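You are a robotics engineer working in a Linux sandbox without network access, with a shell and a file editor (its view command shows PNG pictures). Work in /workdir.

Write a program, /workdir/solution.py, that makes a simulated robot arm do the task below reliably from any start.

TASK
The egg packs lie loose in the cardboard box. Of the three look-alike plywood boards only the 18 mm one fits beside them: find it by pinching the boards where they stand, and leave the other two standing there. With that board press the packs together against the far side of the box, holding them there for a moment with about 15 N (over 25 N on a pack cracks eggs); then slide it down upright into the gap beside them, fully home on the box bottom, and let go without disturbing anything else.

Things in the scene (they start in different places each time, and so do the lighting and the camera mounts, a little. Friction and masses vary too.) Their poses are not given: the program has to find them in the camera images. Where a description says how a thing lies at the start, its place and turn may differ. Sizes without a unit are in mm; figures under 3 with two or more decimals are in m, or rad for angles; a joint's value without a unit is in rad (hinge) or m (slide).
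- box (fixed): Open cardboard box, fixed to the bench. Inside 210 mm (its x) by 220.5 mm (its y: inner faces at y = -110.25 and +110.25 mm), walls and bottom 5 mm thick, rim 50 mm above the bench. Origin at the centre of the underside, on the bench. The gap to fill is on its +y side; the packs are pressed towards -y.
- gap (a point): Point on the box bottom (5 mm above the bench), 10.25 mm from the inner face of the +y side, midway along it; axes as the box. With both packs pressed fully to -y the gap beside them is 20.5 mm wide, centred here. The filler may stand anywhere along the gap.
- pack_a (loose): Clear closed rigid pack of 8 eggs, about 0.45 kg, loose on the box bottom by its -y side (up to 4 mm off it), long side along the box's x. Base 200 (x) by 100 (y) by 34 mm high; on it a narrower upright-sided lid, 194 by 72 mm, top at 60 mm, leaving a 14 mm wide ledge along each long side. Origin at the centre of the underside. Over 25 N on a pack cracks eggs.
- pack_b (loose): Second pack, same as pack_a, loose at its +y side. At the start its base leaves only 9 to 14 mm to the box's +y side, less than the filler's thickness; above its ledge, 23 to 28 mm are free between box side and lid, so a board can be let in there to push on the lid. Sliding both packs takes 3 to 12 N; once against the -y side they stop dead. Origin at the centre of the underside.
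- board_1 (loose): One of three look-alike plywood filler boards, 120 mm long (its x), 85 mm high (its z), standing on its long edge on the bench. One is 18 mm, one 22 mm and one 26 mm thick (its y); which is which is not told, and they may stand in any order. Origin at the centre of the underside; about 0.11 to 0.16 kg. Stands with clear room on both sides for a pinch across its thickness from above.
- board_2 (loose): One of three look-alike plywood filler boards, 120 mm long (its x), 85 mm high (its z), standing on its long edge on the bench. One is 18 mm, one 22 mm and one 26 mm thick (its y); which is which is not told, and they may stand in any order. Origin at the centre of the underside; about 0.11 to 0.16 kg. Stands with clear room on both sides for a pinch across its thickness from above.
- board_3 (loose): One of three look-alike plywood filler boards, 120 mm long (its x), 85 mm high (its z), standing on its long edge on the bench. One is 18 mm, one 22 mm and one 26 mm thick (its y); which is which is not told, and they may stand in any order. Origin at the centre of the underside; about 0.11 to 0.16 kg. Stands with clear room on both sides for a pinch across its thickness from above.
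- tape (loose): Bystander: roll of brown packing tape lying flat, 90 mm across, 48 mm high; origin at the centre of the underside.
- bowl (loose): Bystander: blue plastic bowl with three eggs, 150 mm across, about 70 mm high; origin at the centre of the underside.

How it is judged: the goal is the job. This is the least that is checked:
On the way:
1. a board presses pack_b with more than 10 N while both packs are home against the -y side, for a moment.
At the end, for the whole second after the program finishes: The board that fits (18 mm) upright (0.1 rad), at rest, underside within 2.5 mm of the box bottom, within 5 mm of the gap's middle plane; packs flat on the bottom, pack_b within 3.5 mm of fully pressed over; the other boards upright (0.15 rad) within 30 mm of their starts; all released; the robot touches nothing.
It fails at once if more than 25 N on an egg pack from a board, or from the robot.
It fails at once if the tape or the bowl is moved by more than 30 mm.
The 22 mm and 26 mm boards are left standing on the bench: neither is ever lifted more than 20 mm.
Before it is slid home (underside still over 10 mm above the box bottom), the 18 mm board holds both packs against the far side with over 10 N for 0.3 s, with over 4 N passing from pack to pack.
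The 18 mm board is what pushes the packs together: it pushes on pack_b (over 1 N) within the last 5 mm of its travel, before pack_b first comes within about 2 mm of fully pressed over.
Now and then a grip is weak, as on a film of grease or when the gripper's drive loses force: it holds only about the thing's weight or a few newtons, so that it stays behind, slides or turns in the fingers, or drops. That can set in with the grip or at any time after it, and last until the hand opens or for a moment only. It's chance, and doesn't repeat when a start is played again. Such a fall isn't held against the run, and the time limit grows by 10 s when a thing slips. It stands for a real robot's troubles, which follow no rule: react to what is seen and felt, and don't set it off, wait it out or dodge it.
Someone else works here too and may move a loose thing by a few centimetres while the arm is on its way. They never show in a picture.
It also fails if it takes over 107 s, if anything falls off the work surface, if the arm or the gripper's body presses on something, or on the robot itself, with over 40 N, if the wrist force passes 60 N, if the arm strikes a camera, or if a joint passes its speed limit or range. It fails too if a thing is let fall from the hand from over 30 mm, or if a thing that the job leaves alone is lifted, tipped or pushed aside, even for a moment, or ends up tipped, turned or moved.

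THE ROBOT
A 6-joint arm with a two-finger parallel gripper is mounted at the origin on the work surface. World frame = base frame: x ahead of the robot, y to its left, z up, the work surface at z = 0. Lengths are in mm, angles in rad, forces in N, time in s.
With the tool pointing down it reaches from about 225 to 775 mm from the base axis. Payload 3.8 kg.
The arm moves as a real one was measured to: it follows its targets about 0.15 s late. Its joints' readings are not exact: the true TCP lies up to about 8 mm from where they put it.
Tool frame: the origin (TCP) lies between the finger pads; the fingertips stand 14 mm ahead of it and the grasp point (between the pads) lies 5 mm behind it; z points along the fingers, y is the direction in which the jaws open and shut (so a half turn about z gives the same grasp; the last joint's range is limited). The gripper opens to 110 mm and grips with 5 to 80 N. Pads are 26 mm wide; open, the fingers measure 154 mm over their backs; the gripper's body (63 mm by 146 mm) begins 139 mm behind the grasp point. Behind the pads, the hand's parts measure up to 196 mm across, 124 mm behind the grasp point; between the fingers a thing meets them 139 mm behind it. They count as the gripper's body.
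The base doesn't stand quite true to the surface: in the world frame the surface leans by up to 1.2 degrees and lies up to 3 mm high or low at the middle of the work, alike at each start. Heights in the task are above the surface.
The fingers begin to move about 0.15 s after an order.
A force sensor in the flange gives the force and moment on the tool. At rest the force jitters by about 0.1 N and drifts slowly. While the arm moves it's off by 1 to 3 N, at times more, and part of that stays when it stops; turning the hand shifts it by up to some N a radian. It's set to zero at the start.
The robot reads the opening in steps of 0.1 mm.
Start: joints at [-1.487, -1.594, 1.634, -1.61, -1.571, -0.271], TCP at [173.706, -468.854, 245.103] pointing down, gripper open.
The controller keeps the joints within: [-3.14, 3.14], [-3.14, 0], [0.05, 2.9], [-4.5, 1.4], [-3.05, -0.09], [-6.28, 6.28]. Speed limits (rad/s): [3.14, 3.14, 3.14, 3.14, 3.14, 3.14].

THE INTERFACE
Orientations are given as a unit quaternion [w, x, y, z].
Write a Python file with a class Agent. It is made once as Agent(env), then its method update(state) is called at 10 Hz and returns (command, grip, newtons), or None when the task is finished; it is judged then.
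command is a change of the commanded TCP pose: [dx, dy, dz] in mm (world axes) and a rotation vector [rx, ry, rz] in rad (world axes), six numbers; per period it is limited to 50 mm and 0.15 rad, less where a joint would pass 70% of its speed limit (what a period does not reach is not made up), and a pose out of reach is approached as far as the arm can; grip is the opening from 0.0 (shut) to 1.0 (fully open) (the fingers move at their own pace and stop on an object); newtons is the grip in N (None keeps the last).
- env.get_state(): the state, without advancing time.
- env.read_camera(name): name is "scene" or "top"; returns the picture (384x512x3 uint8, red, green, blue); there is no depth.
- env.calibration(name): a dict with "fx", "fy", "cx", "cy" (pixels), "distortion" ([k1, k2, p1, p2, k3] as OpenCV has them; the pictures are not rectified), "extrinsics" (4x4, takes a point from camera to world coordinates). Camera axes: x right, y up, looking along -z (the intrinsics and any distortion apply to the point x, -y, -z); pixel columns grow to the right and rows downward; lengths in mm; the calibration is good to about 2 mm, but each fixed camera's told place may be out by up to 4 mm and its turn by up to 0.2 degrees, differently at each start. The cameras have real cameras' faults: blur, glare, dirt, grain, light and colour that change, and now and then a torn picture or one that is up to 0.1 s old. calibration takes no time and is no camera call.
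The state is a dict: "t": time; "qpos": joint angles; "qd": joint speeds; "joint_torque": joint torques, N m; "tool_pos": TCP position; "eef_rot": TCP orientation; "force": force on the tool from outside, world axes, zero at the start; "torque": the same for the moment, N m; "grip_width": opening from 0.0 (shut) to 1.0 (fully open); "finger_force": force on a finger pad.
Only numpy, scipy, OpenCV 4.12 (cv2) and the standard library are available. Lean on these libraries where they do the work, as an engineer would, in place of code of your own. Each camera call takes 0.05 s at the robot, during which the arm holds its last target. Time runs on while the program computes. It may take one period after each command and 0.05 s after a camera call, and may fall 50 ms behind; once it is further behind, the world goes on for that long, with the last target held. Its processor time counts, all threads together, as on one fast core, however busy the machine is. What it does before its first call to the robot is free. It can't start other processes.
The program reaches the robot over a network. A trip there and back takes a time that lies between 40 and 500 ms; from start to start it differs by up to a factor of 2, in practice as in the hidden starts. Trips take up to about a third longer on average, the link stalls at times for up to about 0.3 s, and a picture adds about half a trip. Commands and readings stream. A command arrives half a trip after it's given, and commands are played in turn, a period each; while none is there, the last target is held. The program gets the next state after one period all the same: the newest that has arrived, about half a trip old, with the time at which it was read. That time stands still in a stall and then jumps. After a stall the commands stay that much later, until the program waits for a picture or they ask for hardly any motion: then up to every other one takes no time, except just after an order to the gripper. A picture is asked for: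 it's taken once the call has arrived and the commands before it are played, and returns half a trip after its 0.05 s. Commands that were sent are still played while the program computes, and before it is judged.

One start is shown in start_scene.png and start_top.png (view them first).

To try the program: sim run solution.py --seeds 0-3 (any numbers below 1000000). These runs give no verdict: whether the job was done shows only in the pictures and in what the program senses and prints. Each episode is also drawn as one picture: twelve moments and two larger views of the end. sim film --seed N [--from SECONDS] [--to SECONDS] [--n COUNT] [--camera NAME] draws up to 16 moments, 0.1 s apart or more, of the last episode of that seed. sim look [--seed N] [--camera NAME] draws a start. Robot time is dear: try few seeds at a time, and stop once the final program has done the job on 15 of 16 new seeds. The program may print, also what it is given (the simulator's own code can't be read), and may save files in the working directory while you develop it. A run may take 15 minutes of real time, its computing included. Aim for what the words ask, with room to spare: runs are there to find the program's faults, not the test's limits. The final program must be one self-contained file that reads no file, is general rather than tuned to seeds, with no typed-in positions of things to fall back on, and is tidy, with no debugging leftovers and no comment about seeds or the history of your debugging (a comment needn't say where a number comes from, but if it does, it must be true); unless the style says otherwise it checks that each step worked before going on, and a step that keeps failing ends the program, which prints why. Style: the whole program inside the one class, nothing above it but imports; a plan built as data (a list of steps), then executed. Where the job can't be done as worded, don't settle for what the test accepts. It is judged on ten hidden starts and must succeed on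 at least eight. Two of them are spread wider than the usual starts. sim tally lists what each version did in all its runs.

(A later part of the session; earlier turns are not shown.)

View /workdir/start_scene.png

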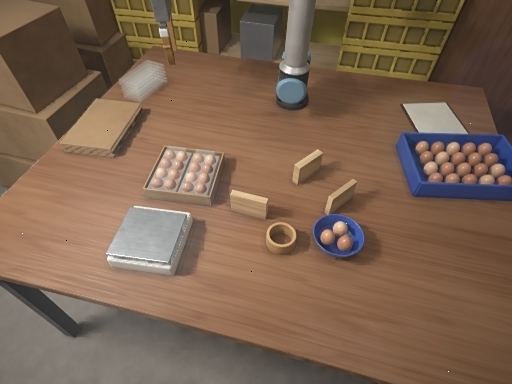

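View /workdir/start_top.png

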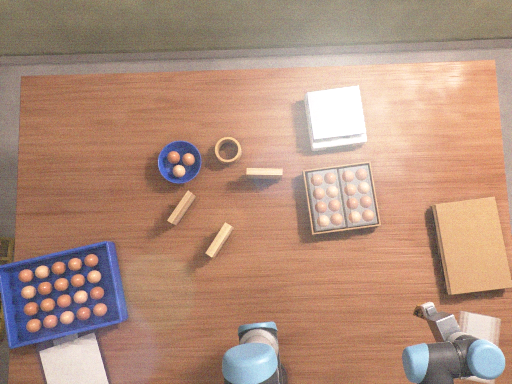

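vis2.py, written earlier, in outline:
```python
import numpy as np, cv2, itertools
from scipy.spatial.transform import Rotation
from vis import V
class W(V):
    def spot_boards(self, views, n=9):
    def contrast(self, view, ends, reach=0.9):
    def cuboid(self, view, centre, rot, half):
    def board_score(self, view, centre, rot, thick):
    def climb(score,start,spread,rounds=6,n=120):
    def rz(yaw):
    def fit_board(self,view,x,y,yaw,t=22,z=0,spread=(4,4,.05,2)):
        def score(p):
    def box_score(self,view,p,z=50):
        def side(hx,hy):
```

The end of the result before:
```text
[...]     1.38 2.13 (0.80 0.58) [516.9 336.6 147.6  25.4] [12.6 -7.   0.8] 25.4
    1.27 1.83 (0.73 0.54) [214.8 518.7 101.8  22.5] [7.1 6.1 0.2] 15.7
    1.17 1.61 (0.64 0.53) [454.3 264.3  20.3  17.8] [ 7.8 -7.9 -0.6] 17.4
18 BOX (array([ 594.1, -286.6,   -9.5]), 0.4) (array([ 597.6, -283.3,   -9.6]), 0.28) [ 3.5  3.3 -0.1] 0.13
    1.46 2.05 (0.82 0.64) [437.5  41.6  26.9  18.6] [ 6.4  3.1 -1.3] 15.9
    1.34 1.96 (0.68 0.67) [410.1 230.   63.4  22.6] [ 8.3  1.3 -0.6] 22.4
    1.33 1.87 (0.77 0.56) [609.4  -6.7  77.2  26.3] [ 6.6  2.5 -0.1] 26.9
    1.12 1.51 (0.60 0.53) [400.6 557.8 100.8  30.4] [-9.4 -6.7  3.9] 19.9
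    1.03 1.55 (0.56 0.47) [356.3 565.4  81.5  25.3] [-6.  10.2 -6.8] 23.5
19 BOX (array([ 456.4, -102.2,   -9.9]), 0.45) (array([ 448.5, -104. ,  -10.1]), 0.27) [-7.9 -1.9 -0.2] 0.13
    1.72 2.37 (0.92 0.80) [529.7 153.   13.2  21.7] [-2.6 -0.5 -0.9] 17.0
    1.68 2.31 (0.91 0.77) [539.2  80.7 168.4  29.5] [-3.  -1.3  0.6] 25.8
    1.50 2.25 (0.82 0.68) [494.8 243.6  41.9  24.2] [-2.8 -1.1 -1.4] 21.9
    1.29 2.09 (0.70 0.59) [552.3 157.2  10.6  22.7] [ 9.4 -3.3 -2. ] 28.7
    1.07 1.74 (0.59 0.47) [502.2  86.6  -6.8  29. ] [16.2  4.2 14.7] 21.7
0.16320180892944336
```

```bash
cd /workdir; cat > exp1.py <<'E'
import sys; sys.path.insert(0,'/workdir')
import numpy as np, cv2, pickle
from scipy.spatial.transform import Rotation as R
from vis2 import W
class Agent(W):
    def __init__(s, env):
        s.env=env; s.gen=s.run(); s.log=[]; s.pics={}; s.grip=1.; s.N=20; s.tag=''
        s.cal={n:env.calibration(n) for n in ('top','scene')}
    def update(s, st):
        s.st=st
        if not s.log: s.p=st['tool_pos'].copy(); s.r=R.from_quat(np.roll(st['eef_rot'],-1))
        s.log.append(dict(st,cmd=s.p.copy(),tag=s.tag))
        try: p,r=next(s.gen)
        except StopIteration:
            pickle.dump((s.log,s.pics,s.cal),open('/workdir/data/exp.pkl','wb')); return None
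        c=np.r_[p-s.p,(r*s.r.inv()).as_rotvec()]; s.p,s.r=np.array(p,float),r
        return c,s.grip,s.N
    def down(s,yaw): return R.from_euler('z',yaw)*R.from_euler('x',np.pi)
    def wait(s,n):
        for _ in range(n): yield s.p,s.r
    def move(s,p,r=None,v=200):
        r=s.r if r is None else r
        p0,r0=s.p.copy(),s.r; rv=(r*r0.inv()).as_rotvec()
        n=int(max(np.linalg.norm(p-p0)/v,np.linalg.norm(rv)/.8)*15)+2
        for k in range(1,n+1):
            u=k/n;u=u*u*(3-2*u); yield p0+u*(p-p0),R.from_rotvec(rv*u)*r0
    def probe(s,d,v,lim,dist):
        yield from s.wait(6); f0=s.st['force'].copy(); d=np.array(d,float)
        for k in range(int(dist/v*10)):
            if -(s.st['force']-f0)@d>lim: break
            yield s.p+d*v/10,s.r
        yield from s.wait(10)
    def snap(s,n):
        s.pics[n]=({c:[s.env.read_camera(c) for _ in range(2)] for c in s.cal},s.st)
    def run(s):
        s.snap('start'); vs=[s.view(s.cal[c],s.pics['start'][0][c]) for c in s.cal]
        x,y,a=578,135.5,np.radians(84.5); bx,by,ba=590,-196,np.radians(1.9)
        s.tag='go'; s.grip=.5
        yield from s.move(np.array([x,y,200.]),s.down(a),300); yield from s.wait(5); s.snap('hover200')
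        yield from s.move(np.array([x,y,125.])); yield from s.wait(5); s.snap('hover')
        s.tag='desc'; yield from s.move(np.array([x,y,32.]),v=60)
        s.tag='table'; yield from s.probe([0,0,-1],6,4,35); z=s.st['tool_pos'][2]
        s.tag='up'; yield from s.move(s.p+[0,0,6]); yield from s.wait(4); s.snap('low')
        s.tag='pinch'; s.grip=0; s.N=10; yield from s.wait(15); s.snap('pinch')
        s.tag='N80'; s.N=80; yield from s.wait(8)
        s.tag='open'; s.grip=.3; yield from s.wait(8)
        yield from s.move(np.array([x,y,z+85-20])); yield from s.wait(4)
        s.tag='grip'; s.grip=0; s.N=80; yield from s.wait(12); s.snap('grip')
        s.tag='lift'; yield from s.move(s.p+[0,0,110]); yield from s.wait(6); s.snap('lift')
        n=np.array([-np.sin(ba),np.cos(ba),0]); q=np.array([bx,by,s.p[2]])+112.75*n
        s.tag='carry'; yield from s.move(q,s.down(ba)); yield from s.wait(6); s.snap('over')
        yield from s.move(s.p+[0,0,-35]); yield from s.wait(6); s.snap('over2')
        s.tag='rim'; yield from s.probe([0,0,-1],6,4,35); s.snap('rim')
        s.tag='up'; yield from s.move(s.p+[0,0,8]); 
        s.tag='side'; yield from s.move(s.p-15*n,v=20); yield from s.wait(6); s.snap('slot')
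        s.tag='ledge'; yield from s.probe([0,0,-1],3,3,22); s.snap('ledge')
        s.tag='up'; yield from s.move(s.p+[0,0,3.5]);
        s.tag='push'; yield from s.probe(-n,3,12,25); s.snap('pushed')
        s.tag='back'; yield from s.move(s.p+5*n,v=2); yield from s.wait(6)
E
sim run exp1.py --seeds 3; cat > pl.py <<'E'
import pickle,numpy as np,sys
np.set_printoptions(suppress=True,precision=2,linewidth=200)
log,pics,cal=pickle.load(open('data/exp.pkl','rb'))
for k,l in enumerate(log):
    if l['tag'] in sys.argv[1:] or len(sys.argv)==1: print(k,l['tag'],'%.2f'%l['t'],l['tool_pos'],l['cmd']-l['tool_pos'],l['force'],l['torque'],'%.1f %.1f'%(l['grip_width']*110,l['finger_force']))
E
python pl.py go desc table up pinch N80 open grip lift
```

```bash
cd /workdir; python pl.py carry rim side ledge push back | awk 'NR%2==0'
```

```text
seed 3: ran (65.48 s)
  peaks (forces smoothed over 0.04 s; joint_speed as a share of its limit): {'wrist_N': 30.0, 'joint_speed': 0.29}; upsets: ['board_1 was moved 25 mm at 3.1 s']
seed 3 drawn, picture: /workdir/pics/film_22_3.png
1 run
1 go 0.88 [ 173.7  -468.85  245.09] [ 0.83  1.23 -0.09] [ 0.18 -0.05 -0.1 ] [ 0. -0.  0.] 110.0 0.0
2 go 0.97 [ 173.77 -468.79  245.1 ] [ 3.19  4.78 -0.36] [-0.02 -0.11 -0.03] [-0.02  0.01  0.  ] 110.0 0.0
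3 go 1.07 [ 174.32 -467.92  245.01] [ 6.55  9.77 -0.7 ] [-0.34 -0.57 -0.65] [-0.06  0.04  0.  ] 103.1 0.0
4 go 1.18 [ 175.94 -465.5   244.82] [10.27 15.33 -1.12] [-0.12 -0.7  -0.74] [-0.08  0.04 -0.  ] 68.8 0.0
5 go 1.27 [ 178.72 -461.34  244.48] [14.15 21.13 -1.51] [-0.62 -0.25 -0.7 ] [-0.06  0.03  0.01] 56.7 0.0
6 go 1.36 [ 181.85 -456.73  244.18] [18.92 28.32 -2.09] [-0.67 -1.82  0.4 ] [-0.08  0.05  0.01] 55.3 0.0
7 go 1.48 [ 188.09 -447.48  243.48] [21.73 32.59 -2.41] [ 0.37 -1.05 -0.77] [-0.08  0.05  0.01] 55.1 0.0
8 go 1.57 [ 194.98 -437.28  242.75] [24.95 37.51 -2.81] [-1.22 -1.26  0.05] [-0.07  0.05  0.01] 54.9 0.0
9 go 1.68 [ 203.11 -425.22  241.87] [27.9  42.01 -3.16] [ 0.24 -1.09  0.06] [-0.06  0.04  0.01] 54.9 0.0
10 go 1.76 [ 210.78 -413.86  241.04] [32.19 48.54 -3.66] [ 0.2  -1.46  0.75] [-0.04  0.03 -0.  ] 54.9 0.0
11 go 1.88 [ 222.74 -396.14  239.74] [32.99 49.89 -3.78] [ 0.55 -1.51 -2.05] [-0.05  0.03 -0.  ] 54.9 0.0
12 go 1.97 [ 233.05 -380.83  238.59] [36.15 54.72 -4.15] [ 0.62 -1.82 -0.75] [-0.05  0.02 -0.  ] 54.9 0.0
13 go 2.08 [ 246.19 -361.35  237.15] [37.09 56.29 -4.27] [-1.55  0.03 -0.16] [-0.03  0.02  0.  ] 54.9 0.0
14 go 2.17 [ 259.13 -342.16  235.72] [38.78 58.96 -4.47] [-0.99  0.18 -1.78] [-0.04  0.03  0.01] 54.9 0.0
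15 go 2.27 [ 272.75 -321.92  234.19] [40.21 61.23 -4.62] [ 1.52 -0.1  -0.95] [-0.04  0.01  0.01] 54.9 0.0
16 go 2.38 [ 286.97 -300.81  232.61] [41.41 63.16 -4.76] [-0.43 -0.46  0.44] [-0.03  0.02  0.01] 54.9 0.0
17 go 2.47 [ 300.45 -280.77  231.1 ] [43.6  66.56 -5.  ] [-0.37 -0.87 -0.14] [-0.03  0.   -0.  ] 54.9 0.0
18 go 2.57 [ 315.54 -258.31  229.4 ] [44.38 67.8  -5.07] [-1.58 -1.18 -0.82] [-0.02  0.   -0.  ] 54.9 0.0
19 go 2.64 [ 327.1  -241.14  228.14] [48.75 74.47 -5.59] [ 2.69  0.85 -3.05] [-0.03 -0.02  0.  ] 54.9 0.0
20 go 2.77 [ 346.63 -212.    225.95] [45.17 69.16 -5.17] [ 0.54 -1.57 -1.09] [-0.01 -0.01 -0.  ] 54.9 0.0
21 go 2.88 [ 363.77 -186.42  224.02] [43.89 67.28 -5.01] [ 0.12 -2.29 -1.62] [ 0.   -0.01 -0.  ] 54.9 0.0
22 go 2.95 [ 375.68 -168.63  222.71] [47.66 72.93 -5.46] [-0.69 -1.59 -1.55] [-0.01 -0.02 -0.  ] 54.9 0.0
23 go 3.08 [ 395.5  -138.97  220.53] [43.24 66.31 -4.99] [-2.76 -2.06 -0.19] [ 0.   -0.02 -0.  ] 54.9 0.0
24 go 3.17 [ 409.94 -117.37  218.94] [43.86 67.22 -5.08] [-0.17 -0.01 -1.14] [ 0.01 -0.03  0.  ] 54.9 0.0
25 go 3.27 [426.79 -92.12 217.07] [41.64 63.82 -4.85] [ 0.57  0.4  -1.37] [ 0.02 -0.03  0.01] 54.9 0.0
26 go 3.37 [440.81 -71.12 215.55] [41.71 63.88 -4.9 ] [-0.82 -1.75 -1.98] [ 0.02 -0.03 -0.  ] 54.9 0.0
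27 go 3.46 [454.5  -50.56 214.02] [41.48 63.45 -4.87] [-0.8  -0.53 -0.95] [ 0.02 -0.03 -0.  ] 54.9 0.0
28 go 3.57 [470.22 -26.97 212.29] [38.53 58.94 -4.57] [-1.6  -0.04  0.55] [ 0.03 -0.04  0.  ] 54.9 0.0
29 go 3.67 [485.29  -4.31 210.62] [35.42 54.16 -4.23] [-0.2  -0.75 -0.56] [ 0.03 -0.04  0.  ] 54.9 0.0
30 go 3.77 [498.54  15.63 209.13] [33.24 50.79 -3.97] [ 1.02 -1.23  0.32] [ 0.03 -0.03 -0.  ] 54.9 0.0
31 go 3.87 [510.07  32.96 207.84] [31.83 48.57 -3.81] [ 0.1  -0.02 -1.15] [ 0.04 -0.05 -0.01] 54.9 0.0
32 go 3.94 [518.99  46.39 206.82] [31.96 48.67 -3.8 ] [0.31 0.32 0.43] [ 0.03 -0.05 -0.  ] 54.9 0.0
33 go 4.06 [531.89  65.83 205.35] [26.96 41.03 -3.22] [ 1.06 -2.58  0.73] [ 0.05 -0.05 -0.  ] 54.9 0.0
34 go 4.17 [543.45  83.29 204.02] [22.05 33.53 -2.62] [ 1.61 -0.27 -0.93] [ 0.06 -0.06 -0.  ] 54.9 0.0
35 go 4.28 [552.19  96.51 203.  ] [18.65 28.28 -2.2 ] [ 1.74 -0.85 -0.58] [ 0.06 -0.05 -0.01] 54.9 0.0
36 go 4.37 [559.21 107.08 202.19] [15.55 23.57 -1.83] [ 0.57 -2.01 -0.05] [ 0.06 -0.06 -0.01] 54.9 0.0
37 go 4.47 [566.13 117.55 201.37] [11.05 16.71 -1.27] [ 0.45 -0.07  0.18] [ 0.07 -0.07 -0.01] 54.9 0.0
38 go 4.58 [571.12 125.11 200.78] [ 6.88 10.39 -0.78] [ 0.3  -0.35 -0.24] [ 0.07 -0.06 -0.  ] 54.9 0.0
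39 go 4.67 [574.68 130.53 200.41] [ 3.32  4.97 -0.41] [ 0.44 -0.54 -0.67] [ 0.07 -0.06  0.  ] 54.9 0.0
40 go 4.77 [576.65 133.5  200.12] [ 1.35  2.   -0.12] [-0.21 -0.63 -0.97] [ 0.06 -0.06 -0.  ] 54.9 0.0
41 go 4.88 [577.62 134.97 200.  ] [0.38 0.53 0.  ] [ 0.41 -0.23 -0.63] [ 0.04 -0.04 -0.01] 54.9 0.0
42 go 4.97 [577.87 135.34 199.98] [0.13 0.16 0.02] [-0.02 -0.89 -0.6 ] [ 0.02 -0.03  0.  ] 54.9 0.0
43 go 5.06 [577.96 135.45 199.99] [0.04 0.05 0.01] [ 0.12 -1.04 -0.65] [ 0.01 -0.02 -0.01] 54.9 0.0
44 go 6.08 [578.  135.5 200. ] [ 0.    0.   -4.15] [ 0.25 -1.11 -0.65] [ 0.01 -0.03 -0.  ] 54.9 0.0
45 go 6.16 [578.03 135.5  199.84] [ -0.03   0.   -14.71] [ 0.38 -1.3  -0.19] [ 0.02 -0.03 -0.  ] 54.9 0.0
46 go 6.28 [578.09 135.5  196.85] [ -0.09  -0.   -26.37] [ 0.45 -0.7   0.23] [ 0.02 -0.04 -0.01] 54.9 0.0
47 go 6.38 [578.2  135.5  189.81] [ -0.2   -0.   -35.29] [ 0.26 -0.24 -0.65] [ 0.01 -0.02 -0.01] 54.9 0.0
48 go 6.46 [578.2  135.51 180.82] [ -0.2   -0.01 -40.96] [ 1.05 -1.5  -0.26] [ 0.02 -0.02 -0.01] 54.9 0.0
49 go 6.57 [578.28 135.5  167.23] [ -0.28   0.   -38.08] [ 0.35 -0.32  0.35] [ 0.02 -0.03 -0.01] 54.9 0.0
50 go 6.66 [578.24 135.5  154.06] [ -0.24   0.   -29.06] [ 0.5   0.55 -1.06] [ 0.01 -0.03 -0.  ] 54.9 0.0
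51 go 6.77 [578.08 135.5  139.72] [ -0.08  -0.   -14.72] [ 1.44  0.3  -0.68] [ 0.01 -0.04 -0.01] 54.9 0.0
52 go 6.88 [577.9  135.49 130.16] [ 0.1   0.01 -5.16] [ 0.15 -1.11 -1.68] [ 0.01 -0.03 -0.  ] 54.9 0.0
53 go 6.97 [577.91 135.49 126.46] [ 0.09  0.01 -1.46] [ 0.34 -0.87 -0.94] [ 0.01 -0.02 -0.  ] 54.9 0.0
54 go 7.06 [577.93 135.5  125.47] [ 0.07  0.   -0.47] [ 0.53 -1.47 -0.23] [ 0.01 -0.03 -0.  ] 54.9 0.0
55 go 7.17 [577.97 135.51 125.12] [ 0.03 -0.01 -0.12] [ 0.29 -1.67 -0.39] [ 0.01 -0.03 -0.  ] 54.9 0.0
56 desc 8.21 [578.  135.5 125. ] [ 0.   -0.   -0.44] [ 0.26 -1.74 -0.45] [ 0.01 -0.03 -0.  ] 54.9 0.0
57 desc 8.31 [577.99 135.5  124.97] [ 0.01 -0.   -1.66] [ 0.2  -1.6  -0.21] [-0.   -0.03 -0.01] 54.9 0.0
58 desc 8.41 [578.02 135.49 124.69] [-0.02  0.01 -3.38] [ 0.56 -1.98 -0.2 ] [ 0.01 -0.03 -0.01] 54.9 0.0
59 desc 8.51 [578.02 135.5  123.86] [-0.02 -0.   -5.24] [ 0.43 -1.56 -0.47] [ 0.   -0.02 -0.  ] 54.9 0.0
60 desc 8.61 [578.02 135.5  122.36] [-0.02 -0.   -7.03] [ 0.78 -1.02 -0.82] [ 0.02 -0.03 -0.01] 54.9 0.0
61 desc 8.71 [578.03 135.49 120.13] [-0.03  0.01 -8.63] [ 0.61 -0.77 -0.51] [ 0.02 -0.03 -0.01] 54.9 0.0
62 desc 8.81 [578.02 135.5  117.25] [ -0.02   0.   -10.04] [ 0.35 -1.27 -0.08] [ 0.01 -0.03 -0.  ] 54.9 0.0
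63 desc 8.91 [578.03 135.5  113.8 ] [ -0.03  -0.   -11.27] [ 0.34 -1.28 -0.58] [ 0.01 -0.02 -0.01] 54.9 0.0
64 desc 9.01 [578.03 135.51 109.81] [ -0.03  -0.01 -12.29] [ 1.29 -1.39 -0.61] [ 0.01 -0.03 -0.01] 54.9 0.0
65 desc 9.09 [577.98 135.49 106.11] [  0.02   0.01 -13.85] [ 0.66 -0.67 -0.36] [ 0.01 -0.02 -0.01] 54.9 0.0
66 desc 9.20 [578.03 135.5  101.04] [ -0.03   0.   -14.21] [ 0.25 -1.06 -0.23] [ 0.02 -0.02 -0.  ] 54.9 0.0
67 desc 9.29 [578.03 135.5   96.41] [ -0.03   0.   -15.13] [-0.15 -1.18  0.02] [ 0.01 -0.02 -0.  ] 54.9 0.0
68 desc 9.41 [578.04 135.49  90.25] [ -0.04   0.01 -14.54] [ 0.09 -1.32 -0.36] [ 0.01 -0.03 -0.  ] 54.9 0.0
69 desc 9.51 [578.03 135.5   84.8 ] [ -0.03  -0.   -14.63] [ 1.45 -1.57  0.15] [ 0.01 -0.04 -0.  ] 54.9 0.0
70 desc 9.61 [578.03 135.51  79.27] [ -0.03  -0.01 -14.53] [ 0.18 -1.38 -0.12] [ 0.01 -0.03 -0.01] 54.9 0.0
71 desc 9.71 [578.03 135.5   73.73] [ -0.03   0.   -14.24] [-0.05 -1.44 -0.04] [ 0.01 -0.02 -0.  ] 54.9 0.0
72 desc 9.81 [578.02 135.5   68.24] [ -0.02  -0.   -13.77] [ 0.57 -0.87 -0.52] [ 0.01 -0.03 -0.01] 54.9 0.0
73 desc 9.88 [578.01 135.51  64.24] [ -0.01  -0.01 -14.45] [ 0.94 -1.48 -0.03] [ 0.02 -0.02 -0.  ] 54.9 0.0
74 desc 10.01 [578.01 135.5   58.04] [ -0.01  -0.   -12.54] [ 0.46 -1.1  -0.57] [ 0.02 -0.03 -0.01] 54.9 0.0
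75 desc 10.11 [578.04 135.5   53.27] [ -0.04   0.   -11.6 ] [ 0.43 -0.49 -0.81] [ 0.02 -0.04 -0.  ] 54.9 0.0
76 desc 10.21 [577.99 135.5   48.71] [  0.01  -0.   -10.33] [ 0.49 -1.21 -0.55] [ 0.01 -0.02 -0.  ] 54.9 0.0
77 desc 10.31 [577.99 135.5   44.56] [ 0.01 -0.   -8.87] [-0.41 -1.75 -0.48] [ 0.01 -0.02 -0.01] 54.9 0.0
78 desc 10.41 [577.99 135.49  40.91] [ 0.01  0.01 -7.22] [ 0.06 -0.88 -1.44] [ 0.01 -0.02 -0.01] 54.9 0.0
79 desc 10.51 [577.98 135.5   37.81] [ 0.02 -0.   -5.38] [-0.31 -0.73  0.02] [ 0.02 -0.02 -0.  ] 54.9 0.0
80 desc 10.60 [577.97 135.5   35.52] [ 0.03  0.   -3.52] [ 0.31 -0.96 -0.68] [ 0.02 -0.02  0.  ] 54.9 0.0
81 table 10.70 [577.96 135.5   33.68] [ 0.04  0.   -1.68] [ 0.74 -1.29 -0.95] [ 0.   -0.03 -0.01] 54.9 0.0
82 table 10.80 [577.97 135.5   32.61] [ 0.03  0.   -0.61] [ 0.41 -1.03 -0.59] [ 0.01 -0.03 -0.  ] 54.9 0.0
83 table 10.91 [577.97 135.5   32.15] [ 0.03 -0.   -0.15] [ 0.55 -1.2  -0.21] [ 0.02 -0.03 -0.01] 54.9 0.0
84 table 11.00 [577.99 135.5   32.05] [ 0.01  0.   -0.05] [ 0.7  -1.04 -0.33] [ 0.01 -0.03 -0.01] 54.9 0.0
85 table 11.08 [577.99 135.52  32.03] [ 0.01 -0.02 -0.03] [ 0.67 -0.95 -0.5 ] [ 0.01 -0.03 -0.01] 54.9 0.0
86 table 11.20 [577.99 135.5   32.  ] [ 0.01 -0.   -0.  ] [ 0.5  -0.98 -0.26] [ 0.01 -0.02 -0.01] 54.9 0.0
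87 table 11.31 [577.99 135.5   32.  ] [ 0.01  0.   -0.6 ] [ 0.58 -1.04 -0.36] [ 0.01 -0.03 -0.01] 54.9 0.0
88 table 11.41 [578.   135.5   31.98] [ 0.    0.   -1.18] [ 0.58 -0.91 -0.27] [ 0.01 -0.03 -0.01] 54.9 0.0
89 table 11.51 [578.01 135.5   31.71] [-0.01  0.   -1.51] [ 0.34 -0.88 -0.6 ] [ 0.01 -0.02 -0.  ] 54.9 0.0
90 table 11.61 [577.99 135.5   31.2 ] [ 0.01 -0.   -1.6 ] [ 0.41 -0.85 -0.53] [ 0.01 -0.03 -0.01] 54.9 0.0
91 table 11.69 [578.   135.5   30.73] [-0.    0.   -1.73] [ 0.33 -0.77 -0.64] [ 0.   -0.03 -0.  ] 54.9 0.0
92 table 11.81 [578.   135.5   30.04] [ 0.   -0.   -1.64] [-0.11 -0.97 -1.  ] [ 0.   -0.02 -0.01] 54.9 0.0
93 table 11.91 [577.99 135.5   29.43] [ 0.01 -0.   -1.63] [ 0.69 -1.09 -0.83] [ 0.01 -0.03 -0.  ] 54.9 0.0
94 table 12.00 [577.99 135.5   28.89] [ 0.01 -0.   -1.69] [ 0.69 -0.73 -0.73] [ 0.01 -0.03 -0.01] 54.9 0.0
95 table 12.11 [578.   135.5   28.23] [ 0.   -0.   -1.63] [ 0.52 -0.96 -0.39] [ 0.01 -0.03 -0.01] 54.9 0.0
96 table 12.19 [577.99 135.5   27.74] [ 0.01 -0.   -1.74] [ 0.53 -1.09 -0.45] [ 0.01 -0.03 -0.01] 54.9 0.0
97 table 12.28 [577.99 135.5   27.19] [ 0.01  0.   -1.79] [ 0.48 -1.03 -0.34] [ 0.01 -0.03 -0.01] 54.9 0.0
98 table 12.40 [577.99 135.5   26.49] [ 0.01  0.   -1.69] [ 0.54 -1.2  -0.07] [ 0.02 -0.03 -0.01] 54.9 0.0
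99 table 12.51 [577.99 135.5   25.83] [ 0.01  0.   -1.63] [ 0.05 -0.87 -0.6 ] [ 0.01 -0.03 -0.01] 54.9 0.0
100 table 12.60 [578.   135.5   25.29] [ 0.   -0.   -1.69] [ 0.48 -0.81 -0.49] [ 0.02 -0.03 -0.01] 54.9 0.0
101 table 12.71 [577.99 135.5   24.63] [ 0.01  0.   -1.63] [ 0.37 -0.86 -0.79] [ 0.01 -0.02 -0.01] 54.9 0.0
102 table 12.81 [577.99 135.5   24.04] [ 0.01  0.   -1.64] [ 0.11 -0.93 -0.19] [ 0.01 -0.02  0.  ] 54.9 0.0
103 table 12.91 [578.   135.5   23.45] [-0.    0.   -1.65] [ 0.45 -0.65 -0.71] [ 0.01 -0.02 -0.  ] 54.9 0.0
104 table 12.99 [577.99 135.5   22.93] [ 0.01  0.   -1.73] [ 0.39 -0.8  -0.87] [ 0.01 -0.02 -0.01] 54.9 0.0
105 table 13.11 [578.   135.5   22.24] [ 0.   -0.   -1.64] [ 0.18 -1.03 -0.8 ] [ 0.01 -0.02 -0.01] 54.9 0.0
106 table 13.21 [578.   135.5   21.64] [ 0.   -0.   -1.64] [ 0.08 -0.63 -0.5 ] [ 0.02 -0.02 -0.  ] 54.9 0.0
107 table 13.31 [577.99 135.5   21.03] [ 0.01  0.   -1.63] [ 0.01 -0.93 -0.56] [ 0.01 -0.03 -0.  ] 54.9 0.0
108 table 13.41 [577.98 135.5   20.43] [ 0.02 -0.   -1.63] [ 0.45 -1.19 -0.84] [ 0.01 -0.03 -0.01] 54.9 0.0
109 table 13.50 [577.99 135.49  19.88] [ 0.01  0.01 -1.68] [ 0.65 -0.63 -0.71] [ 0.01 -0.03 -0.01] 54.9 0.0
110 table 13.61 [577.98 135.51  19.23] [ 0.02 -0.01 -1.63] [ 0.51 -0.87 -1.32] [ 0.01 -0.03 -0.01] 54.9 0.0
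111 table 13.71 [577.99 135.5   18.63] [ 0.01 -0.   -1.63] [ 0.57 -0.89 -0.71] [ 0.01 -0.03 -0.01] 54.9 0.0
112 table 13.79 [578.   135.49  18.14] [ 0.    0.01 -1.74] [ 0.19 -1.12  0.1 ] [ 0.01 -0.02 -0.01] 54.9 0.0
113 table 13.90 [578.04 135.5   17.53] [-0.04 -0.   -1.73] [-0.08 -0.9   1.19] [ 0.    0.05 -0.01] 54.9 0.9
114 table 14.01 [578.15 135.5   17.13] [-0.15 -0.   -1.93] [-1.9  -0.9   6.55] [-0.03  0.68 -0.02] 54.9 3.4
115 table 14.11 [578.26 135.51  16.82] [-0.26 -0.01 -1.62] [-4.01 -0.72 11.27] [-0.08  1.37 -0.01] 54.9 5.9
116 table 14.21 [578.35 135.52  16.57] [-0.35 -0.02 -1.37] [-6.04 -1.11 16.52] [-0.14  2.08 -0.02] 54.9 8.4
117 table 14.29 [578.39 135.52  16.47] [-0.39 -0.02 -1.27] [-6.71 -1.1  18.31] [-0.16  2.43 -0.01] 54.9 9.4
118 table 14.41 [578.41 135.53  16.42] [-0.41 -0.03 -1.22] [-7.14 -1.27 19.06] [-0.19  2.56 -0.01] 54.9 9.8
119 table 14.47 [578.41 135.53  16.42] [-0.41 -0.03 -1.22] [-7.26 -1.41 19.26] [-0.19  2.59 -0.01] 54.9 9.8
120 table 14.60 [578.42 135.53  16.42] [-0.42 -0.03 -1.22] [-7.55 -1.25 19.22] [-0.19  2.59 -0.01] 54.9 9.9
121 table 14.71 [578.42 135.51  16.42] [-0.42 -0.01 -1.22] [-7.44 -1.2  19.2 ] [-0.19  2.6  -0.01] 54.9 9.9
122 table 14.81 [578.42 135.52  16.42] [-0.42 -0.02 -1.22] [-7.47 -1.32 19.38] [-0.19  2.6  -0.01] 54.9 9.9
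123 table 14.91 [578.41 135.53  16.42] [-0.41 -0.03 -1.22] [-7.42 -1.15 19.32] [-0.19  2.61 -0.01] 54.9 9.9
124 table 14.93 [578.41 135.52  16.42] [-0.41 -0.02 -1.22] [-7.42 -1.24 19.36] [-0.19  2.6  -0.01] 54.9 9.9
125 up 14.93 [578.41 135.52  16.42] [-0.41 -0.02  1.78] [-7.42 -1.24 19.36] [-0.19  2.6  -0.01] 54.9 9.9
126 up 15.18 [578.43 135.52  16.42] [-0.43 -0.02  4.78] [-7.47 -1.19 19.3 ] [-0.19  2.61 -0.01] 54.9 9.9
127 up 15.31 [578.33 135.52  16.61] [-0.33 -0.02  4.59] [-6.25 -1.11 14.86] [-0.15  2.1  -0.01] 54.9 7.8
128 up 15.40 [578.11 135.51  17.61] [-0.11 -0.01  3.59] [-0.06 -0.72  0.02] [-0.01  0.17 -0.01] 54.9 0.6
129 up 15.51 [578.04 135.5   19.72] [-0.04 -0.    1.48] [ 1.18 -0.99 -0.92] [ 0.01 -0.03 -0.02] 54.9 0.0
130 up 15.60 [578.06 135.51  20.75] [-0.06 -0.01  0.45] [ 0.57 -0.78 -1.13] [ 0.01 -0.02 -0.01] 54.9 0.0
131 pinch 16.57 [577.99 135.5   21.2 ] [ 0.01 -0.   -0.  ] [ 1.14 -0.94 -0.47] [ 0.01 -0.04 -0.01] 54.9 0.0
132 pinch 16.67 [577.99 135.5   21.2 ] [ 0.01 -0.   -0.  ] [ 1.08 -1.04 -0.43] [ 0.01 -0.03 -0.01] 54.9 0.0
133 pinch 16.77 [577.99 135.5   21.2 ] [ 0.01  0.   -0.  ] [ 1.03 -1.05 -0.51] [ 0.01 -0.04 -0.01] 48.2 0.0
134 pinch 16.86 [578.   135.5   21.21] [-0.   -0.   -0.01] [ 3.02 -1.43  0.95] [-0.05 -0.08  0.01] 17.2 14.1
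135 pinch 16.97 [577.98 135.49  21.19] [0.02 0.01 0.01] [ 0.91 -1.17 -0.6 ] [ 0.01 -0.05 -0.01] 17.5 10.0
136 pinch 17.07 [577.98 135.5   21.19] [0.02 0.   0.01] [ 0.83 -0.99 -0.6 ] [ 0.   -0.04 -0.01] 17.5 10.0
137 pinch 17.17 [577.97 135.5   21.18] [ 0.03 -0.    0.02] [ 0.95 -1.06 -0.59] [ 0.   -0.04 -0.01] 17.5 10.0
138 pinch 17.25 [577.98 135.49  21.17] [0.02 0.01 0.03] [ 0.79 -0.95 -0.5 ] [ 0.01 -0.04 -0.01] 17.5 10.0
139 pinch 17.37 [577.98 135.5   21.19] [ 0.02 -0.    0.01] [ 0.82 -1.06 -0.56] [ 0.   -0.04 -0.01] 17.5 10.0
140 pinch 17.47 [577.98 135.5   21.19] [0.02 0.   0.01] [ 0.79 -0.97 -0.52] [ 0.   -0.04 -0.01] 17.5 10.0
141 pinch 17.57 [577.98 135.5   21.19] [0.02 0.   0.01] [ 0.98 -0.94 -0.59] [ 0.01 -0.05 -0.02] 17.5 10.0
142 pinch 17.67 [577.99 135.49  21.2 ] [0.01 0.01 0.  ] [ 1.01 -1.09 -0.61] [ 0.   -0.05 -0.01] 17.5 10.0
143 pinch 17.76 [577.98 135.5   21.19] [0.02 0.   0.01] [ 1.09 -0.88 -0.59] [-0.   -0.05 -0.  ] 17.5 10.0
144 pinch 17.87 [577.98 135.5   21.18] [0.02 0.   0.02] [ 0.85 -1.1  -0.58] [ 0.01 -0.04 -0.01] 17.5 10.0
145 pinch 17.96 [577.98 135.5   21.19] [0.02 0.   0.01] [ 0.95 -1.06 -0.37] [ 0.01 -0.05 -0.01] 17.5 10.0
146 N80 18.94 [577.98 135.5   21.19] [0.02 0.   0.01] [ 1.1  -1.1  -0.36] [ 0.01 -0.04 -0.01] 17.5 10.0
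147 N80 19.03 [577.99 135.5   21.19] [0.01 0.   0.01] [ 0.93 -1.13 -0.23] [ 0.01 -0.04 -0.01] 15.8 80.0
148 N80 19.14 [577.99 135.5   21.19] [ 0.01 -0.    0.01] [ 0.88 -1.11 -0.74] [ 0.01 -0.05 -0.02] 15.8 80.0
149 N80 19.24 [577.98 135.5   21.18] [ 0.02 -0.    0.02] [ 0.98 -0.99 -0.42] [ 0.02 -0.05 -0.02] 15.8 80.0
150 N80 19.34 [577.98 135.5   21.18] [ 0.02 -0.    0.02] [ 1.02 -1.15 -0.43] [ 0.01 -0.04 -0.02] 15.8 80.0
151 N80 19.43 [577.98 135.5   21.19] [0.02 0.   0.01] [ 1.   -1.18 -0.41] [ 0.01 -0.05 -0.01] 15.8 80.0
152 N80 19.53 [577.99 135.5   21.19] [0.01 0.   0.01] [ 0.87 -1.11 -0.35] [ 0.01 -0.05 -0.02] 15.8 80.0
153 N80 19.64 [577.98 135.5   21.19] [0.02 0.   0.01] [ 0.89 -1.08 -0.28] [ 0.01 -0.05 -0.01] 15.8 80.0
154 open 19.73 [577.99 135.5   21.2 ] [0.01 0.   0.  ] [ 1.01 -0.95 -0.53] [ 0.01 -0.06 -0.02] 15.8 80.0
155 open 19.83 [577.98 135.49  21.19] [0.02 0.01 0.01] [ 1.   -1.08 -0.51] [ 0.01 -0.05 -0.02] 15.8 80.0
156 open 19.94 [577.99 135.5   21.2 ] [ 0.01 -0.    0.  ] [ 0.93 -0.99 -0.26] [ 0.02 -0.03 -0.01] 20.5 0.0
157 open 20.04 [578.   135.5   21.21] [ 0.   -0.   -0.01] [ 0.9  -1.08 -0.32] [ 0.01 -0.04 -0.01] 31.5 0.0
158 open 20.14 [578.   135.49  21.21] [ 0.    0.01 -0.01] [ 0.89 -0.86 -0.4 ] [ 0.02 -0.03 -0.01] 32.8 0.0
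159 open 20.24 [577.99 135.5   21.21] [ 0.01 -0.   -0.01] [ 0.84 -0.77 -0.42] [ 0.01 -0.03 -0.01] 33.0 0.0
160 open 20.34 [577.99 135.5   21.19] [0.01 0.   0.01] [ 0.94 -0.98 -0.28] [ 0.01 -0.03 -0.01] 33.0 0.0
161 open 20.43 [578.   135.49  21.2 ] [ 0.    0.01 -0.  ] [ 0.85 -0.84 -0.35] [ 0.02 -0.04 -0.01] 33.0 0.0
162 open 20.54 [577.99 135.5   21.2 ] [ 0.01 -0.    4.46] [ 1.09 -0.78 -0.25] [ 0.01 -0.04 -0.01] 33.0 0.0
163 open 20.64 [577.91 135.5   21.36] [ 0.09  0.   15.45] [ 0.73 -0.84 -0.89] [ 0.02 -0.03 -0.  ] 33.0 0.0
164 open 20.74 [577.83 135.49  23.89] [ 0.17  0.01 27.42] [-0.62 -1.75 -1.42] [ 0.01 -0.02 -0.01] 33.0 0.0
165 open 20.83 [577.82 135.49  30.44] [ 0.18  0.01 35.36] [ 1.13 -1.42 -1.38] [ 0.01 -0.02 -0.01] 33.0 0.0
166 open 20.93 [577.96 135.48  40.83] [ 0.04  0.02 36.12] [ 2.29 -1.21 -0.23] [ 0.01 -0.03 -0.01] 33.0 0.0
167 open 21.01 [578.1  135.49  52.05] [-0.1   0.01 29.37] [ 0.57 -0.38 -1.31] [ 0.01 -0.03 -0.01] 33.0 0.0
168 open 21.14 [578.28 135.5   68.98] [-0.28 -0.   12.44] [ 1.32 -0.62  0.45] [ 0.02 -0.03 -0.02] 33.0 0.0
169 open 21.23 [578.29 135.51  76.51] [-0.29 -0.01  4.9 ] [ 0.66 -0.47  0.16] [ 0.01 -0.03 -0.01] 33.0 0.0
170 open 21.32 [578.21 135.5   79.94] [-0.21 -0.    1.48] [ 0.7  -0.71 -0.55] [ 0.01 -0.02 -0.  ] 33.0 0.0
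171 open 21.44 [578.05 135.51  81.1 ] [-0.05 -0.01  0.31] [ 0.76 -1.2  -0.66] [ 0.   -0.03 -0.01] 33.0 0.0
172 grip 21.53 [578.04 135.51  81.33] [-0.04 -0.01  0.08] [ 0.73 -1.35 -0.86] [ 0.01 -0.04 -0.01] 33.0 0.0
173 grip 21.63 [578.   135.51  81.39] [-0.   -0.01  0.02] [ 0.61 -1.29 -0.79] [ 0.   -0.02 -0.01] 33.0 0.0
174 grip 21.74 [578.   135.5   81.42] [-0. -0. -0.] [ 0.91 -1.43 -0.76] [ 0.   -0.03 -0.01] 28.2 0.0
175 grip 21.82 [578.01 135.5   81.43] [-0.01  0.   -0.01] [ 1.   -1.45 -0.73] [ 0.01 -0.07 -0.  ] 15.4 80.0
176 grip 21.94 [578.   135.5   81.42] [-0. -0.  0.] [ 0.88 -1.1  -0.67] [ 0.01 -0.08 -0.01] 15.4 80.0
177 grip 22.04 [578.01 135.49  81.43] [-0.01  0.01 -0.01] [ 1.17 -1.25 -0.78] [ 0.01 -0.08 -0.  ] 15.4 80.0
178 grip 22.14 [578.   135.5   81.41] [-0.  0.  0.] [ 0.91 -1.36 -0.85] [ 0.   -0.08 -0.01] 15.4 80.0
179 grip 22.21 [578.01 135.5   81.43] [-0.01 -0.   -0.01] [ 1.07 -1.41 -0.78] [ 0.   -0.09 -0.  ] 15.4 80.0
180 grip 22.32 [578.01 135.5   81.42] [-0.01 -0.   -0.01] [ 1.05 -1.39 -0.65] [ 0.   -0.08 -0.01] 15.4 80.0
181 grip 22.44 [578.01 135.49  81.42] [-0.01  0.01 -0.01] [ 0.97 -1.26 -0.84] [ 0.01 -0.09 -0.01] 15.4 80.0
182 grip 22.53 [578.01 135.49  81.43] [-0.01  0.01 -0.01] [ 1.07 -1.44 -0.92] [ 0.01 -0.08 -0.01] 15.4 80.0
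183 grip 22.64 [578.01 135.49  81.42] [-0.01  0.01 -0.01] [ 1.09 -1.36 -0.84] [ 0.01 -0.08 -0.01] 15.4 80.0
184 lift 23.57 [578.01 135.5   81.42] [-0.01  0.    3.07] [ 1.09 -1.14 -0.61] [ 0.01 -0.08 -0.01] 15.4 80.0
185 lift 23.68 [577.88 135.49  81.54] [ 0.12  0.01 11.32] [ 0.75 -1.29 -2.17] [ 0.01 -0.02 -0.02] 15.4 80.0
186 lift 23.78 [577.79 135.49  83.5 ] [ 0.21  0.01 21.68] [ 0.19 -0.84 -2.62] [ 0.01 -0.02 -0.01] 15.4 80.0
187 lift 23.88 [577.78 135.49  89.32] [ 0.22  0.01 30.82] [ 0.93 -0.02 -1.85] [ 0.01 -0.03  0.  ] 15.4 80.0
188 lift 23.98 [577.87 135.5   99.26] [ 0.13  0.   37.16] [ 0.35 -1.41 -2.81] [ 0.01 -0.03 -0.01] 15.4 80.0
189 lift 24.08 [577.99 135.5  112.41] [ 0.01 -0.   40.28] [ 1.17  0.16 -2.75] [ 0.01 -0.02 -0.  ] 15.4 80.0
190 lift 24.16 [578.08 135.49 123.68] [-0.08  0.01 43.97] [ 0.04 -2.03 -2.31] [ 0.01 -0.02 -0.  ] 15.4 80.0
191 lift 24.27 [578.21 135.5  140.72] [-0.21 -0.   39.26] [ 1.06  0.06 -1.8 ] [ 0.01 -0.04 -0.  ] 15.4 80.0
192 lift 24.37 [578.19 135.51 155.54] [-0.19 -0.01 32.8 ] [ 1.1  -1.8  -1.72] [ 0.01 -0.02 -0.01] 15.4 80.0
193 lift 24.47 [578.2  135.49 169.26] [-0.2   0.01 22.16] [-0.34 -1.27 -0.99] [-0.   -0.03 -0.01] 15.4 80.0
194 lift 24.58 [578.2  135.5  181.81] [-0.2  -0.    9.61] [ 0.56 -0.97  0.02] [ 0.01 -0.03 -0.01] 15.4 80.0
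195 lift 24.67 [578.16 135.5  187.27] [-0.16 -0.    4.14] [ 1.09 -1.46 -0.99] [ 0.01 -0.03 -0.  ] 15.4 80.0
196 lift 24.78 [578.05 135.5  190.4 ] [-0.05 -0.    1.01] [ 0.22 -1.24 -1.63] [ 0.   -0.03 -0.01] 15.4 80.0
197 lift 24.88 [577.97 135.5  191.07] [0.03 0.   0.35] [ 0.19 -1.02 -2.11] [ 0.01 -0.02 -0.01] 15.4 80.0
198 lift 24.98 [577.96 135.51 191.25] [ 0.04 -0.01  0.17] [ 0.29 -0.75 -2.44] [ 0.   -0.02 -0.  ] 15.4 80.0
199 lift 25.08 [577.94 135.5  191.29] [ 0.06 -0.    0.13] [ 0.28 -0.75 -2.17] [ 0.01 -0.02 -0.01] 15.4 80.0
305 up 39.27 [586.46 -83.53 131.96] [-0.2   0.22  2.06] [-12.18  -1.23  27.23] [ 0.88  3.96 -0.01] 15.4 80.0
306 up 39.37 [586.41 -83.5  132.06] [-0.15  0.19  5.96] [-9.69 -1.77 20.7 ] [ 0.63  3.11 -0.01] 15.4 80.0
400 up 50.52 [587.01 -98.41 121.32] [-0.25  0.11  1.04] [-2.93 -2.77  8.1 ] [ 0.2   0.66 -0.02] 15.4 80.0
401 up 50.62 [586.99 -98.4  121.38] [-0.23  0.1   2.74] [-1.25 -3.14  4.45] [ 0.02  0.08 -0.03] 15.4 80.0
```

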